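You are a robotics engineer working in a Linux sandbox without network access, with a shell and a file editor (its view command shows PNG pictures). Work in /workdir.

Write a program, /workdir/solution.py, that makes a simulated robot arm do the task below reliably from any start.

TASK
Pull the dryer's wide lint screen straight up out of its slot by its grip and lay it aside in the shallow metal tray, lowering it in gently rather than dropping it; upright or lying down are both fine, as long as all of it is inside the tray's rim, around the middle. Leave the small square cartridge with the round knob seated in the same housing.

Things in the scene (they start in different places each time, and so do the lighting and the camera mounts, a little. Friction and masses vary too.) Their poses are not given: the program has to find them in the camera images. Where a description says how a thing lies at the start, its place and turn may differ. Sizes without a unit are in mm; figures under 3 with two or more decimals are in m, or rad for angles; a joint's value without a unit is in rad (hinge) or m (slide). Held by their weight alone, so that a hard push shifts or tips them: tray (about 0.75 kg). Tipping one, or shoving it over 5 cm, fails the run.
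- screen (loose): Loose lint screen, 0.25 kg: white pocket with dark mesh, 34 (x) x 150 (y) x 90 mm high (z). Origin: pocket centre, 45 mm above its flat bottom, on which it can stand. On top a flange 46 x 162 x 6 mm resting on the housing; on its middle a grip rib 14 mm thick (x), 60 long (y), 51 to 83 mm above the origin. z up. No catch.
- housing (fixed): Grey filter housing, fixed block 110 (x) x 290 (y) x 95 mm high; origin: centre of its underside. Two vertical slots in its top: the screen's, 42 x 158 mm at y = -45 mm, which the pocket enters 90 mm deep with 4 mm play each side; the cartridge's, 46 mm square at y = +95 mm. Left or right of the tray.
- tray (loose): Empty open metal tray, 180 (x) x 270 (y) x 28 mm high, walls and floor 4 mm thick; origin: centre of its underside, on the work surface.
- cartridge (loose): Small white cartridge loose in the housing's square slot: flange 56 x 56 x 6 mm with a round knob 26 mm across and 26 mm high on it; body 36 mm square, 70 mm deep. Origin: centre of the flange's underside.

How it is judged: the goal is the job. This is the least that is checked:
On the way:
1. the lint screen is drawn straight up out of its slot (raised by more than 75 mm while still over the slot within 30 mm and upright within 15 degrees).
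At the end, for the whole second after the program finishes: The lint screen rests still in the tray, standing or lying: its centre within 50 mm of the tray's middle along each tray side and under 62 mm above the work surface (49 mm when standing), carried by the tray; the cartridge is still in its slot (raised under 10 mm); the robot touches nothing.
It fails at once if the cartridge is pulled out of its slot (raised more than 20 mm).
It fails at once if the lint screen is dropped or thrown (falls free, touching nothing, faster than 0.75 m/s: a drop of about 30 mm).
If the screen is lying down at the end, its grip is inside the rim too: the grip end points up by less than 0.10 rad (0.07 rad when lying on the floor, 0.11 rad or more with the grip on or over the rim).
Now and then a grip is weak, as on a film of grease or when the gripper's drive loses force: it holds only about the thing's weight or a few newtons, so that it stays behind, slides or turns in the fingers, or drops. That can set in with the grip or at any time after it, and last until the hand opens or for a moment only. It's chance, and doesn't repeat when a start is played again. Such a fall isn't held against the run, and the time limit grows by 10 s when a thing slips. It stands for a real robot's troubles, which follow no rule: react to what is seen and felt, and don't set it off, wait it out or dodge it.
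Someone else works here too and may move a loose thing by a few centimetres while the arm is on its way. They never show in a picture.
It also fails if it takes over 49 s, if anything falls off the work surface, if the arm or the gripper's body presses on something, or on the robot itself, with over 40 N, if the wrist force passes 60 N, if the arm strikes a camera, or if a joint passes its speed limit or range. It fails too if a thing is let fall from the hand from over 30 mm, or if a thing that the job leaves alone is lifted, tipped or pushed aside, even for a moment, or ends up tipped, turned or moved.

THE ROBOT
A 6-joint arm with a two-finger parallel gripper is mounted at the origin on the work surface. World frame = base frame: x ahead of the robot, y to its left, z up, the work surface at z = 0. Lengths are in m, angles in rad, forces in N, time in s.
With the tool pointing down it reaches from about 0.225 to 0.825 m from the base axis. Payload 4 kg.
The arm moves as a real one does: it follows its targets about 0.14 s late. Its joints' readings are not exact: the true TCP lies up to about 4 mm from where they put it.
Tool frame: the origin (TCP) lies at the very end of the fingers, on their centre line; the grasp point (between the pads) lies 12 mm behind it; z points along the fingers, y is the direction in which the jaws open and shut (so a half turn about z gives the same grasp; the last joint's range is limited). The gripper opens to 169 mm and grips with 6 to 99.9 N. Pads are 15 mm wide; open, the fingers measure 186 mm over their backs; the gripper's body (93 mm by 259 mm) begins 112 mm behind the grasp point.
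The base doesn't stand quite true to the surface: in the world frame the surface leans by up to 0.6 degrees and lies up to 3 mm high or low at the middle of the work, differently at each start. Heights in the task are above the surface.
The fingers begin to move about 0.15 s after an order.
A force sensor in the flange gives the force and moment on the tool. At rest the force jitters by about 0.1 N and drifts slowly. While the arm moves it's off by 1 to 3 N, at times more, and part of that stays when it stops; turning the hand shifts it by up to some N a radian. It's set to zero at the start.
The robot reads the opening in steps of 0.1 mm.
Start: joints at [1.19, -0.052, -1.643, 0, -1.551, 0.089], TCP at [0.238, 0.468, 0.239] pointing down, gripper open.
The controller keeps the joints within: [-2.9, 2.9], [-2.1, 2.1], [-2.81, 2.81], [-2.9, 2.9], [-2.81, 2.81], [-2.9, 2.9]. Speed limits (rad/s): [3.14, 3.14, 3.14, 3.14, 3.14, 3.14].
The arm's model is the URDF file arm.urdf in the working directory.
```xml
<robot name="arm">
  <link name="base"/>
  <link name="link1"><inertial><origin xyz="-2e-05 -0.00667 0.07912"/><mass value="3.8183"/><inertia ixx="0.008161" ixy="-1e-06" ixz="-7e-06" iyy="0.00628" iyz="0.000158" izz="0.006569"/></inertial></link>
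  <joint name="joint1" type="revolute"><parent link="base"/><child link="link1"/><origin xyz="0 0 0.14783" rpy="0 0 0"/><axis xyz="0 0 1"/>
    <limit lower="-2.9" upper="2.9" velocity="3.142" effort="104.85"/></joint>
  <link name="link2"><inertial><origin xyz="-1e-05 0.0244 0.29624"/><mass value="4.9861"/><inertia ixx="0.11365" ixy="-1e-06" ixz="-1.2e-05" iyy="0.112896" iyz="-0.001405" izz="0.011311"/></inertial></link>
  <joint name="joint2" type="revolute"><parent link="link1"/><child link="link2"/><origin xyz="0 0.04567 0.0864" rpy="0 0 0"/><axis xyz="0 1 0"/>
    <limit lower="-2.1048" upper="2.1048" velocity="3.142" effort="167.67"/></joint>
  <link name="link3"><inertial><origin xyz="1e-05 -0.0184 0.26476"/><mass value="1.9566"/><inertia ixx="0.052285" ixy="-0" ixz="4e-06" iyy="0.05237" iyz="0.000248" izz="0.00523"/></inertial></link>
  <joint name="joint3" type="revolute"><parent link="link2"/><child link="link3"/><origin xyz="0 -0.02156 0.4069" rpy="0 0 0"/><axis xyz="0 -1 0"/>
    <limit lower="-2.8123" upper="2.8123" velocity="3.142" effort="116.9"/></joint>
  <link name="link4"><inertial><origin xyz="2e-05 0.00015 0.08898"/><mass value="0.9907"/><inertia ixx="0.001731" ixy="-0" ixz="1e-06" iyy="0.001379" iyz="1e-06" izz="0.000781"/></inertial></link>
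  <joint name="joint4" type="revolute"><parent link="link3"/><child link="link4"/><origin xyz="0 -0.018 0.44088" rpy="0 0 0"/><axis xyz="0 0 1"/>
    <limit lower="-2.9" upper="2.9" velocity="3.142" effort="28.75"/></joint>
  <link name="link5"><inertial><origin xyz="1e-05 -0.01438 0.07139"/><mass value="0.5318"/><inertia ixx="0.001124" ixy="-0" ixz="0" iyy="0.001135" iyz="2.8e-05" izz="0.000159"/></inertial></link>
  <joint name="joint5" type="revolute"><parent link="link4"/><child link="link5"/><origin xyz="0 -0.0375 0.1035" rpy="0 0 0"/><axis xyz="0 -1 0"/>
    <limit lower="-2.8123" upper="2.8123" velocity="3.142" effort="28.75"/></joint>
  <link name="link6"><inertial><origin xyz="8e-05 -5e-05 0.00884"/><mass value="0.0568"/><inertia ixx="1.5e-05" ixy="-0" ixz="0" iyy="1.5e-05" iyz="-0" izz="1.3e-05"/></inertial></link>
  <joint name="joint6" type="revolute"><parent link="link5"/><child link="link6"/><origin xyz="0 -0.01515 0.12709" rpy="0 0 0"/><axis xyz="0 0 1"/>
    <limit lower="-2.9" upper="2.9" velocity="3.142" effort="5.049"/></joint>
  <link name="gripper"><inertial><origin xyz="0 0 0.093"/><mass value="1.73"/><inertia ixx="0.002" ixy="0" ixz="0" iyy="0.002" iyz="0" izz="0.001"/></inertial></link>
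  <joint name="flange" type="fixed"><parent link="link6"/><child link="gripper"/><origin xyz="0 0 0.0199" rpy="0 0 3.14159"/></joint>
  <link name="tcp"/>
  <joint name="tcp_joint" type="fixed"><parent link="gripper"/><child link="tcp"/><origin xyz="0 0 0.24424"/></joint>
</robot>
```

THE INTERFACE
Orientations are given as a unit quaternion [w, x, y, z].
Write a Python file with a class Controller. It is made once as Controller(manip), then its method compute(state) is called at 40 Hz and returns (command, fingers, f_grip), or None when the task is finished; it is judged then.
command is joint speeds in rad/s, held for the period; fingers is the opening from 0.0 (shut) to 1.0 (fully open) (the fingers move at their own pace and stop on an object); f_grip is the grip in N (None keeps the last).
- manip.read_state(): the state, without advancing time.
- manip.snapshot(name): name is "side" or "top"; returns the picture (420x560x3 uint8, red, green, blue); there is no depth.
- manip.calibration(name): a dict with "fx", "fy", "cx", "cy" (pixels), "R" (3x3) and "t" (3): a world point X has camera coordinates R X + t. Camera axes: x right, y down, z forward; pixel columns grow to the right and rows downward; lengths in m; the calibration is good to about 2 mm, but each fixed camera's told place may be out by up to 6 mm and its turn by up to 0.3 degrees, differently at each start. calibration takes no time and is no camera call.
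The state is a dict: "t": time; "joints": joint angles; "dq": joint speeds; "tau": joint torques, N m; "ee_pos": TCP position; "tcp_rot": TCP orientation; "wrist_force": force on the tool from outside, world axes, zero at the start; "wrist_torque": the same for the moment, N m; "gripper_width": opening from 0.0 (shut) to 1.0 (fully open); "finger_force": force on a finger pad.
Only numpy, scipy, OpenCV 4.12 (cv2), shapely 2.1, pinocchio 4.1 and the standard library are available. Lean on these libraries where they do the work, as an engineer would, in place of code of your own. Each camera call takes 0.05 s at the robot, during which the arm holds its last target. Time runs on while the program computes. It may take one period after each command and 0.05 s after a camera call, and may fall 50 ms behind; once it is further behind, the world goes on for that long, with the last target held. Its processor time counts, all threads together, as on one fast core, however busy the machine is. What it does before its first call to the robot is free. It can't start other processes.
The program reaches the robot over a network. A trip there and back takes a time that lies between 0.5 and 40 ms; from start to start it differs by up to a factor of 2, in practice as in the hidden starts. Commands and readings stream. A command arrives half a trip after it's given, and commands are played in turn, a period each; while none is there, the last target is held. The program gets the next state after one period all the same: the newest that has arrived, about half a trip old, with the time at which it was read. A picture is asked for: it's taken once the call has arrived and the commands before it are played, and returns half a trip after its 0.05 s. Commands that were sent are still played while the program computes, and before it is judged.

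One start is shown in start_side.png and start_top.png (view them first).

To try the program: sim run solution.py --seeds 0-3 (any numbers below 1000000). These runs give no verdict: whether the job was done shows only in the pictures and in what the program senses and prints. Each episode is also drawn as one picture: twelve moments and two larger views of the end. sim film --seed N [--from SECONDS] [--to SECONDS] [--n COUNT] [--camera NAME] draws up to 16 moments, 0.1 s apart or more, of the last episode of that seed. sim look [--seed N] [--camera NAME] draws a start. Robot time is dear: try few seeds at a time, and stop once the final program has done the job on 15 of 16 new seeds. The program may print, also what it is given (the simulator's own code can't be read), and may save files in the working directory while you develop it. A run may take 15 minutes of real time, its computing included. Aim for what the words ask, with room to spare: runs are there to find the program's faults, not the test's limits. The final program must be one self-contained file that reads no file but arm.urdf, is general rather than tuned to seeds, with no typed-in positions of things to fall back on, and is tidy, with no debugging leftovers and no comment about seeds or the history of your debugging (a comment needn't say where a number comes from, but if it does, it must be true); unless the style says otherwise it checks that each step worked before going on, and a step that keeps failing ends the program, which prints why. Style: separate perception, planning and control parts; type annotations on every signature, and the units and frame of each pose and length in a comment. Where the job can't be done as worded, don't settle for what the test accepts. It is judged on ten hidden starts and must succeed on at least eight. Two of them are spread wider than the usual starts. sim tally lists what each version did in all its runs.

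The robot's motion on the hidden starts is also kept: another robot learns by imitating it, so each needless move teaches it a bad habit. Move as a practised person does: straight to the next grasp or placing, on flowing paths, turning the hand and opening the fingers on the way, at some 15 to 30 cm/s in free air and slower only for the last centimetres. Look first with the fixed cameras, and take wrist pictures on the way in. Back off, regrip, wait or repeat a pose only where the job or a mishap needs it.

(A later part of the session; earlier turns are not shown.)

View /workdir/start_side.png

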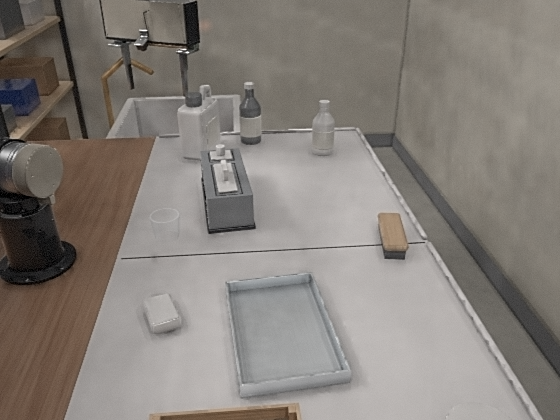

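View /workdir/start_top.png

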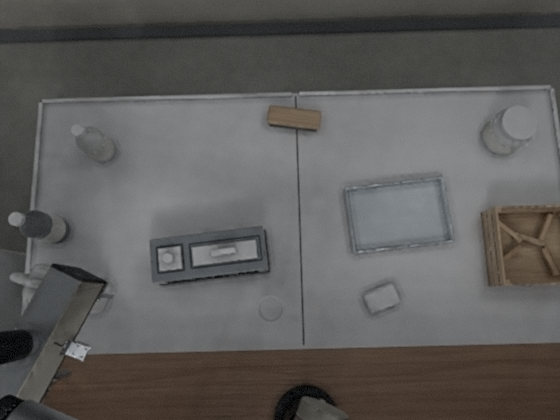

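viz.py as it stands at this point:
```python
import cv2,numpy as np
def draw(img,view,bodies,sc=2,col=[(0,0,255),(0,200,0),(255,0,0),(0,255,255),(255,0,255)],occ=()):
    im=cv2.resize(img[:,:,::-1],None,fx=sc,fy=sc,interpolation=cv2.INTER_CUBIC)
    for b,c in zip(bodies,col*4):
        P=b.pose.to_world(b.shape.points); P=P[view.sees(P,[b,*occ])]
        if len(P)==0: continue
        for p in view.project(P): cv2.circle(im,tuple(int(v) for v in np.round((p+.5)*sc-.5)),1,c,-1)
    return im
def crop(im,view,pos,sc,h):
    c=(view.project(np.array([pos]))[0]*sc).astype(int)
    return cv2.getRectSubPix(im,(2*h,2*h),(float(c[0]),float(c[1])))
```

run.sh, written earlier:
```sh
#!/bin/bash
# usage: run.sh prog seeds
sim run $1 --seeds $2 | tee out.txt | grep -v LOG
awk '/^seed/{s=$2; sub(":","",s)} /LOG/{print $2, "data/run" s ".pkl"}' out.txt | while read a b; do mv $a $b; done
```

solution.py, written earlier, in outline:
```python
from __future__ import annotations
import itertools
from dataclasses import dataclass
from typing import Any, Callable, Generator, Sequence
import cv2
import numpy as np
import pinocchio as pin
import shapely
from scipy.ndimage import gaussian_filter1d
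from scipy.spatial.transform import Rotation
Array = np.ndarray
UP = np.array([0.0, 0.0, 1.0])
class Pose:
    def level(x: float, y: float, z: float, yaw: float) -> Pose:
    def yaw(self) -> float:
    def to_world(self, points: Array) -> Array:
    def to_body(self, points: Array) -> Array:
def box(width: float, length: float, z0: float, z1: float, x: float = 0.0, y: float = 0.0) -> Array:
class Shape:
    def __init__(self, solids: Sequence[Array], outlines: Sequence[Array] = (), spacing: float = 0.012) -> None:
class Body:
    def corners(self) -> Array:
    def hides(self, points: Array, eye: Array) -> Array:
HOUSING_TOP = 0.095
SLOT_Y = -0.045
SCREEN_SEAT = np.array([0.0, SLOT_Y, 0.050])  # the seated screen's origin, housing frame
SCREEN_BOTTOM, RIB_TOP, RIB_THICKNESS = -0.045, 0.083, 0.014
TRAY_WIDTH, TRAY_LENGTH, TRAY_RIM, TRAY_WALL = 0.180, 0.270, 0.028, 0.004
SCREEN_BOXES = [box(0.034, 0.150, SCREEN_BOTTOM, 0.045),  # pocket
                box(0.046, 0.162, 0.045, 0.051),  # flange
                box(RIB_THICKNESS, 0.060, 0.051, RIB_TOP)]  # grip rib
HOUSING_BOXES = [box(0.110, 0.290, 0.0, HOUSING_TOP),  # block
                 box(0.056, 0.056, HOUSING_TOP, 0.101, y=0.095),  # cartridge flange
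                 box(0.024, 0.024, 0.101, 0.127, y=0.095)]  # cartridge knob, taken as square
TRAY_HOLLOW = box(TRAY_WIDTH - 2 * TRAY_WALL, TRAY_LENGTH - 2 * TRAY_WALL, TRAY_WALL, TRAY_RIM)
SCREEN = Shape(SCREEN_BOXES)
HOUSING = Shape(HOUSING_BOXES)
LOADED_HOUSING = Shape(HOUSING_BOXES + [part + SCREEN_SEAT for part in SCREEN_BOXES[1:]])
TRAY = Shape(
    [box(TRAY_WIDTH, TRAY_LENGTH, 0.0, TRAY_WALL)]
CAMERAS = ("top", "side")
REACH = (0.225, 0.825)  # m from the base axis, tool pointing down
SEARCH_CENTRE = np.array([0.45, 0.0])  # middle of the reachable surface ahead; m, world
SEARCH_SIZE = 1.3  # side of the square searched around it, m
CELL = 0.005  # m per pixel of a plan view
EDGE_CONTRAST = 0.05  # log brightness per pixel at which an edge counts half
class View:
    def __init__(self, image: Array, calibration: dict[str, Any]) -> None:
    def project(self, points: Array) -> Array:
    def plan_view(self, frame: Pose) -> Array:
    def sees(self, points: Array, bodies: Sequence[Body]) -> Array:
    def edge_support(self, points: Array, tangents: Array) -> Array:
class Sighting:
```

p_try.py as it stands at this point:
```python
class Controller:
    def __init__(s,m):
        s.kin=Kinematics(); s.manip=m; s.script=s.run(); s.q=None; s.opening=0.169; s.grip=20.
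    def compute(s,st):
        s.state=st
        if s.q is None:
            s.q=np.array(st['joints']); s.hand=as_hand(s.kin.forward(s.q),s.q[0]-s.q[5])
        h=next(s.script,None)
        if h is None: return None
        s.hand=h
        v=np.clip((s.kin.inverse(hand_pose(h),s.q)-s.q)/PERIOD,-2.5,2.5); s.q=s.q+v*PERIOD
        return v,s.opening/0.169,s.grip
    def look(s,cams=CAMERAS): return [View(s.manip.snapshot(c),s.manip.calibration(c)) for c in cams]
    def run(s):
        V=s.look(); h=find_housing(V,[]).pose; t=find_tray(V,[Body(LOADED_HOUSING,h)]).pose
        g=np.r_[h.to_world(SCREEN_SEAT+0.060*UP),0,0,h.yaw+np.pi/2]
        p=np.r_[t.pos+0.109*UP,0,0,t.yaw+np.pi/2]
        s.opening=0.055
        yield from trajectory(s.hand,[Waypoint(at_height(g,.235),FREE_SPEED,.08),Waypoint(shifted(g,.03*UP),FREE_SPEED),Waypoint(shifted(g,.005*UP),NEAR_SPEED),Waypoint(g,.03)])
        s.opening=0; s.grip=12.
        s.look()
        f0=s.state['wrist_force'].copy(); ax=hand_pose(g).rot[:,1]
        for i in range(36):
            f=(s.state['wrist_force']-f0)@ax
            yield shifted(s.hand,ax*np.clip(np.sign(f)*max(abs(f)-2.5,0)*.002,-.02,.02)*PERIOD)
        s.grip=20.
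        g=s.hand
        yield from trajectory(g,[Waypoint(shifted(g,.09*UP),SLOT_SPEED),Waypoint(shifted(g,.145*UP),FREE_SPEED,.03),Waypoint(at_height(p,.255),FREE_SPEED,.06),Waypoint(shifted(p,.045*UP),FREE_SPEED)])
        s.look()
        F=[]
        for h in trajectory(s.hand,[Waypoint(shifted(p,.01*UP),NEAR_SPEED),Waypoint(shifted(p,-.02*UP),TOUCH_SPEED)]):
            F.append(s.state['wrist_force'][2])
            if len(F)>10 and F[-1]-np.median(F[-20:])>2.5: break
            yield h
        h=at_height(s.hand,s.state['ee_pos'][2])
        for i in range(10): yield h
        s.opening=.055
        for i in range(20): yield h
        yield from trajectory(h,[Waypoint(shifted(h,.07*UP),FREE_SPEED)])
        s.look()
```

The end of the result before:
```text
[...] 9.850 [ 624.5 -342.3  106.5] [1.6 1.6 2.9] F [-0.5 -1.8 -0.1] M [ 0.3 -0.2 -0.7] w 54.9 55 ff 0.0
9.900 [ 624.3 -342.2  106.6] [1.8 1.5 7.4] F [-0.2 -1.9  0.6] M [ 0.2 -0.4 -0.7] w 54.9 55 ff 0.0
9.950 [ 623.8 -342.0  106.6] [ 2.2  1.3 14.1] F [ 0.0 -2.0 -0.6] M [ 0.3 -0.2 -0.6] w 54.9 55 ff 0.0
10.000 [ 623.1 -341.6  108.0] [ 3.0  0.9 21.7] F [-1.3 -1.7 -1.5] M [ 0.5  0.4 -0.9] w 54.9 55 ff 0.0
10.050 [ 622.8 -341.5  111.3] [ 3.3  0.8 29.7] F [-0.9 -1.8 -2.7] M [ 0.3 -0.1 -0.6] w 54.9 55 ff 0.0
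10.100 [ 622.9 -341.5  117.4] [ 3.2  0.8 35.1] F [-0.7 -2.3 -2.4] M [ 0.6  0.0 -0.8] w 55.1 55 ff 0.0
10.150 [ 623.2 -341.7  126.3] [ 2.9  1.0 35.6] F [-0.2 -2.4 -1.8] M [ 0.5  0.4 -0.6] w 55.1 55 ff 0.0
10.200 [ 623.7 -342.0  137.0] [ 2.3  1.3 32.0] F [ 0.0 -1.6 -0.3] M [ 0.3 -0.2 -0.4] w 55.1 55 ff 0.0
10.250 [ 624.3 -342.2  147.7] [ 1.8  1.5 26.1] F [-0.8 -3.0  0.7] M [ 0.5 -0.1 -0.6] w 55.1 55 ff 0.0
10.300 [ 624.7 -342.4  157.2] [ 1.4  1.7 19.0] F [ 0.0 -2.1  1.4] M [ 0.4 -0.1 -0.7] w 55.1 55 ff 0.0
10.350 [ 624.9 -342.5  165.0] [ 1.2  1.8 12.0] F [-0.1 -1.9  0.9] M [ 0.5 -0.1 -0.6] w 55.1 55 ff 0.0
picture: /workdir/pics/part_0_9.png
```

```bash
cd /workdir; python - <<'E'
s=open('p_try.py').read()
a=s.index("        yield from trajectory(g,[Waypoint(shifted(g,.09")
s=s[:a].replace("range(36)","range(20)")+'''        T=trajectory(g,[Waypoint(shifted(g,.09*UP),SLOT_SPEED),Waypoint(shifted(g,.15*UP),FREE_SPEED,.04),Waypoint(at_height(p,.26),FREE_SPEED,.08),Waypoint(shifted(p,.045*UP),FREE_SPEED)])
        u=np.random.default_rng().uniform(); n=int(42+u*(len(T)-62)); print('frac',round(u,2))
        yield from T[:n]
        print('width',s.state['gripper_width']*169)
        s.opening=.02
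        yield from T[n:n+14]
        h=s.hand; a=np.arctan2(h[1],h[0])+.8
        yield from trajectory(h,[Waypoint(np.r_[.45*np.cos(a),.45*np.sin(a),.3,0,0,h[5]],FREE_SPEED)])
        s.look()
'''
open('p_drop.py','w').write(s)
E
cat p_head.py p_perc.py p_plan.py p_drop.py p_log.py > drop.py; cp data/run10.pkl data/nom10.pkl; cp data/run9.pkl data/nom9.pkl; ./run.sh drop.py 20-29
python - <<'E'
import pickle,cv2,numpy as np,os
T=[]
for i in range(20,30):
    if not os.path.exists(f'data/run{i}.pkl'): continue
    L,P=pickle.load(open(f'data/run{i}.pkl','rb'))
    T+= [cv2.resize(P[-2][2][90:330,120:440,::-1],(480,360),interpolation=cv2.INTER_CUBIC),cv2.resize(P[-1][2][120:420,80:480,::-1],(480,360),interpolation=cv2.INTER_CUBIC)]
while len(T)%4: T.append(T[0]*0)
cv2.imwrite('z.png',np.vstack([np.hstack(T[i:i+4]) for i in range(0,len(T),4)]))
E
```

View /workdir/z.png

```text
seed 20: ran (10.33 s, 0.15 s of it while the program computed)
  peaks (forces smoothed over 0.04 s; joint_speed as a share of its limit): {'wrist_N': 7.23, 'joint_speed': 0.29}
  printed:
    frac 0.47
    width 13.909415661225456
seed 21: stopped at 6.82 s: the arm or the gripper's body pressed on something with over 40 N (6.82 s, 0.22 s of it while the program computed)
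  peaks (forces smoothed over 0.04 s; joint_speed as a share of its limit): {'wrist_N': 37.33, 'joint_speed': 0.76}
  printed:
    frac 0.72
seed 22: stopped at 2.47 s: joint 6 passed its speed limit (2.47 s, 0.17 s of it while the program computed)
  peaks (forces smoothed over 0.04 s; joint_speed as a share of its limit): {'wrist_N': 39.4, 'joint_speed': 1.17}
  printed:
seed 23: ran (8.63 s, 0.16 s of it while the program computed)
  peaks (forces smoothed over 0.04 s; joint_speed as a share of its limit): {'wrist_N': 5.63, 'joint_speed': 0.24}
  printed:
    frac 0.34
    width 13.909415661225456
seed 24: ran (10.22 s, 0.15 s of it while the program computed)
  peaks (forces smoothed over 0.04 s; joint_speed as a share of its limit): {'wrist_N': 11.8, 'joint_speed': 0.3}
  printed:
    frac 0.72
    width 13.909415661225456
seed 25: ran (8.57 s, 0.16 s of it while the program computed)
  peaks (forces smoothed over 0.04 s; joint_speed as a share of its limit): {'wrist_N': 8.13, 'joint_speed': 0.27}
  printed:
    frac 0.19
    width 13.909415661225456
seed 26: ran (8.62 s, 0.12 s of it while the program computed)
  peaks (forces smoothed over 0.04 s; joint_speed as a share of its limit): {'wrist_N': 12.67, 'joint_speed': 0.3}
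  printed:
    frac 0.22
    width 13.909415661225456
seed 27: ran (10.45 s, 0.16 s of it while the program computed)
  peaks (forces smoothed over 0.04 s; joint_speed as a share of its limit): {'wrist_N': 3.2, 'joint_speed': 0.45}
  printed:
    frac 0.08
    width 0.42579843860894256
seed 28: ran (13.16 s, 0.21 s of it while the program computed)
  peaks (forces smoothed over 0.04 s; joint_speed as a share of its limit): {'wrist_N': 2.89, 'joint_speed': 0.59}
  printed:
    frac 0.79
    width 0.42579843860894256
seed 29: ran (8.8 s, 0.22 s of it while the program computed)
  peaks (forces smoothed over 0.04 s; joint_speed as a share of its limit): {'wrist_N': 4.82, 'joint_speed': 0.25}
  printed:
    frac 0.32
    width 13.909415661225456
seed 20 drawn, picture: /workdir/pics/film_24_20.png
seed 21 drawn, picture: /workdir/pics/film_24_21.png
seed 22 drawn, picture: /workdir/pics/film_24_22.png
seed 23 drawn, picture: /workdir/pics/film_24_23.png
seed 24 drawn, picture: /workdir/pics/film_24_24.png
seed 25 drawn, picture: /workdir/pics/film_24_25.png
seed 26 drawn, picture: /workdir/pics/film_24_26.png
seed 27 drawn, picture: /workdir/pics/film_24_27.png
seed 28 drawn, picture: /workdir/pics/film_24_28.png
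seed 29 drawn, picture: /workdir/pics/film_24_29.png
10 run
```

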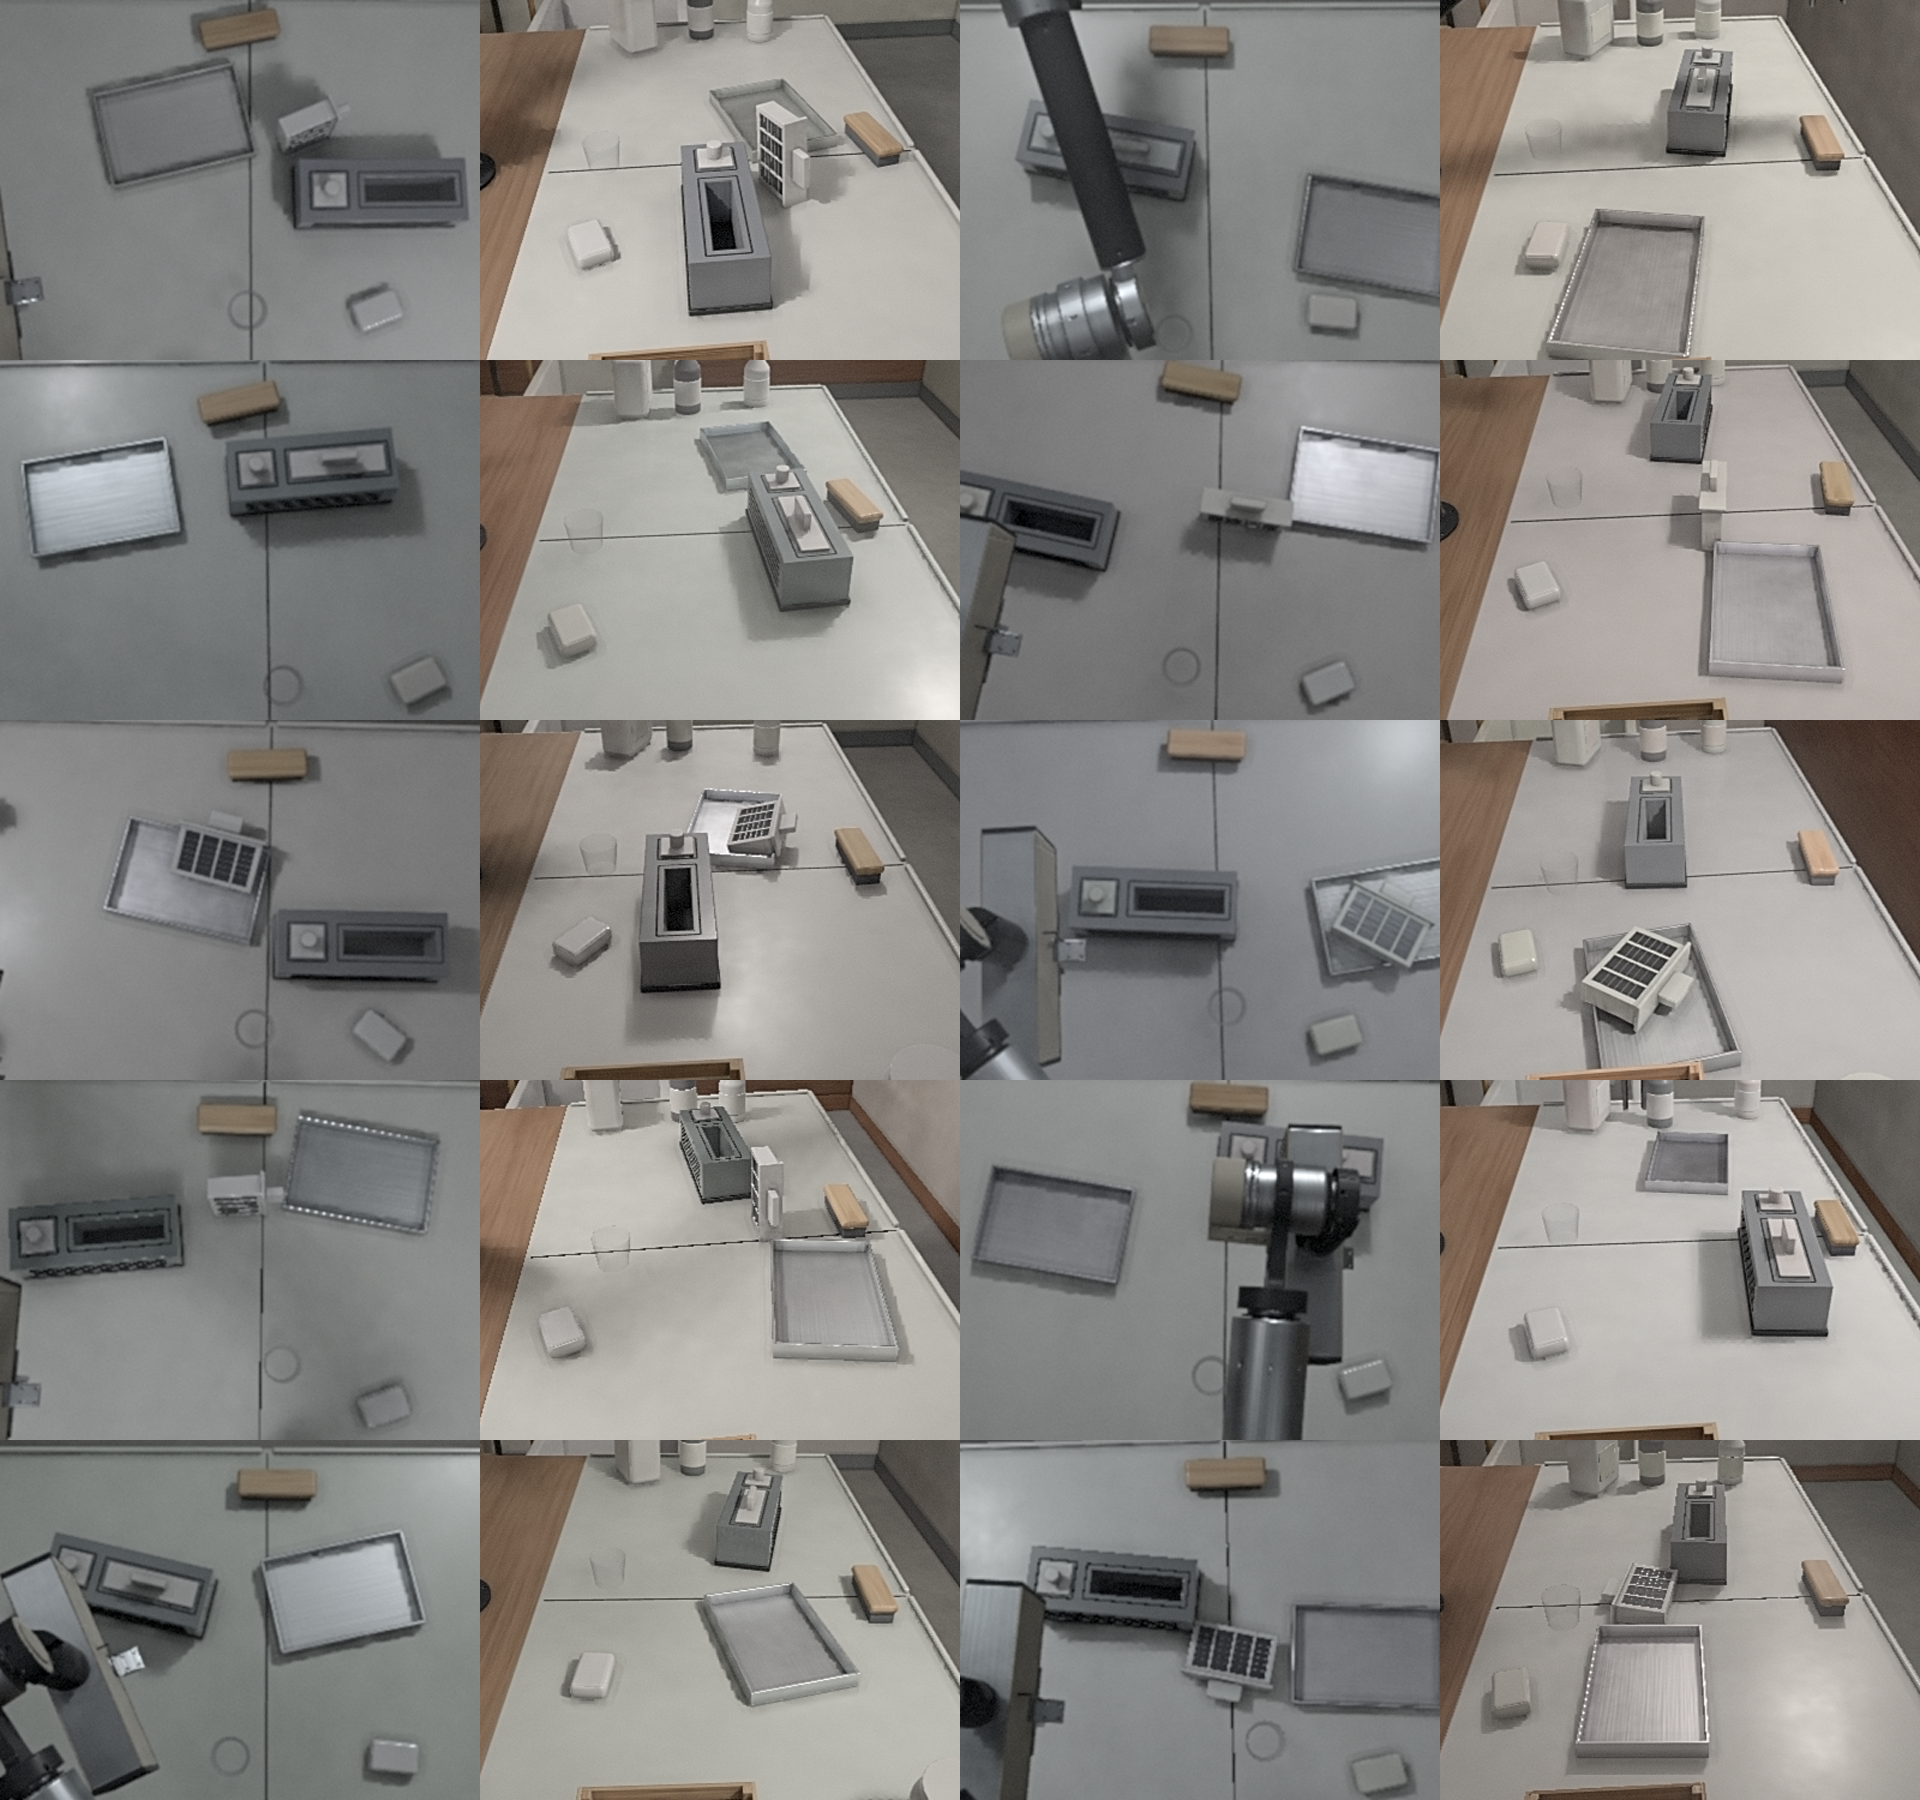

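```bash
cd /workdir; for i in $(seq 20 29); do cp data/run$i.pkl data/drop$i.pkl; done; python - <<'E'
import pickle
from solution import *
from viz import *
T=[]
for i in range(20,30):
    L,P=pickle.load(open(f'data/drop{i}.pkl','rb'))
    pickle.dump({p[1]:(p[2],p[3]) for p in P[:2]},open(f'data/s{i}.pkl','wb'))
    V=[View(p[2],p[3]) for p in P[:2]]
    G=propose(V[0], housing_response, HOUSING_TOP + 0.005, np.radians(np.arange(-180, 180, 7.5)))
    h=find_housing(V,[])
    print(i,[(g.pos.round(2),round(g.yaw,2)) for g in G],h.pose.pos.round(3),h.score)
    if i in(21,22,27,28):
        fr=Pose(np.r_[SEARCH_CENTRE-.65,.1],np.eye(3)); pl=V[0].plan_view(fr); r=housing_response(pl); print('   ',r.max())
        T.append(np.vstack([cv2.resize(np.exp(pl),(450,450)),cv2.resize(r*255,(450,450))]))
cv2.imwrite('z.png',np.hstack(T).clip(0,255).astype('uint8'))
E
```

View /workdir/z.png

```text
20 [(array([ 0.49, -0.23,  0.  ]), 0.0), (array([ 0.49, -0.32,  0.  ]), -3.14)] [ 0.488 -0.232  0.   ] 0.4638642221689224
21 [(array([0.97, 0.14, 0.  ]), -3.14), (array([0.97, 0.28, 0.  ]), 0.0), (array([0.98, 0.21, 0.  ]), -0.13)] [0.954 0.298 0.   ] 0.09711473062634468
    0.6408215
22 [(array([-0.06,  0.54,  0.  ]), -1.57), (array([-0.06, -0.02,  0.  ]), -1.44)] [-0.067 -0.019  0.   ] 0.09978219494223595
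    0.47624996
23 [(array([0.54, 0.34, 0.  ]), -0.26), (array([-0.05, -0.02,  0.  ]), -1.57), (array([ 0.21, -0.54,  0.  ]), -3.01)] [0.533 0.341 0.   ] 0.4775311350822449
24 [(array([ 0.44, -0.15,  0.  ]), 0.0)] [ 0.446 -0.157  0.   ] 0.4895293861627579
25 [(array([-0.05, -0.02,  0.  ]), -1.57), (array([ 0.21, -0.5 ,  0.  ]), -3.14), (array([0.5 , 0.12, 0.  ]), -0.13)] [0.499 0.115 0.   ] 0.43992194533348083
26 [(array([0.55, 0.3 , 0.  ]), 0.13)] [0.548 0.296 0.   ] 0.4570637196302414
27 [(array([-0.05, -0.02,  0.  ]), -1.57), (array([ 0.2, -0.5,  0. ]), 0.0)] [ 0.196 -0.499  0.   ] 0.12310570105910301
    0.533107
28 [(array([-0.11,  0.53,  0.  ]), -1.44), (array([ 0.21, -0.5 ,  0.  ]), -3.14), (array([ 0.21, -0.54,  0.  ]), -3.01)] [ 0.2   -0.492  0.   ] 0.15094593912363052
    0.59926534
29 [(array([0.58, 0.2 , 0.  ]), -0.13), (array([-0.05, -0.01,  0.  ]), -1.57), (array([ 0.21, -0.06,  0.  ]), 0.0)] [0.583 0.205 0.   ] 0.48458924889564514
```

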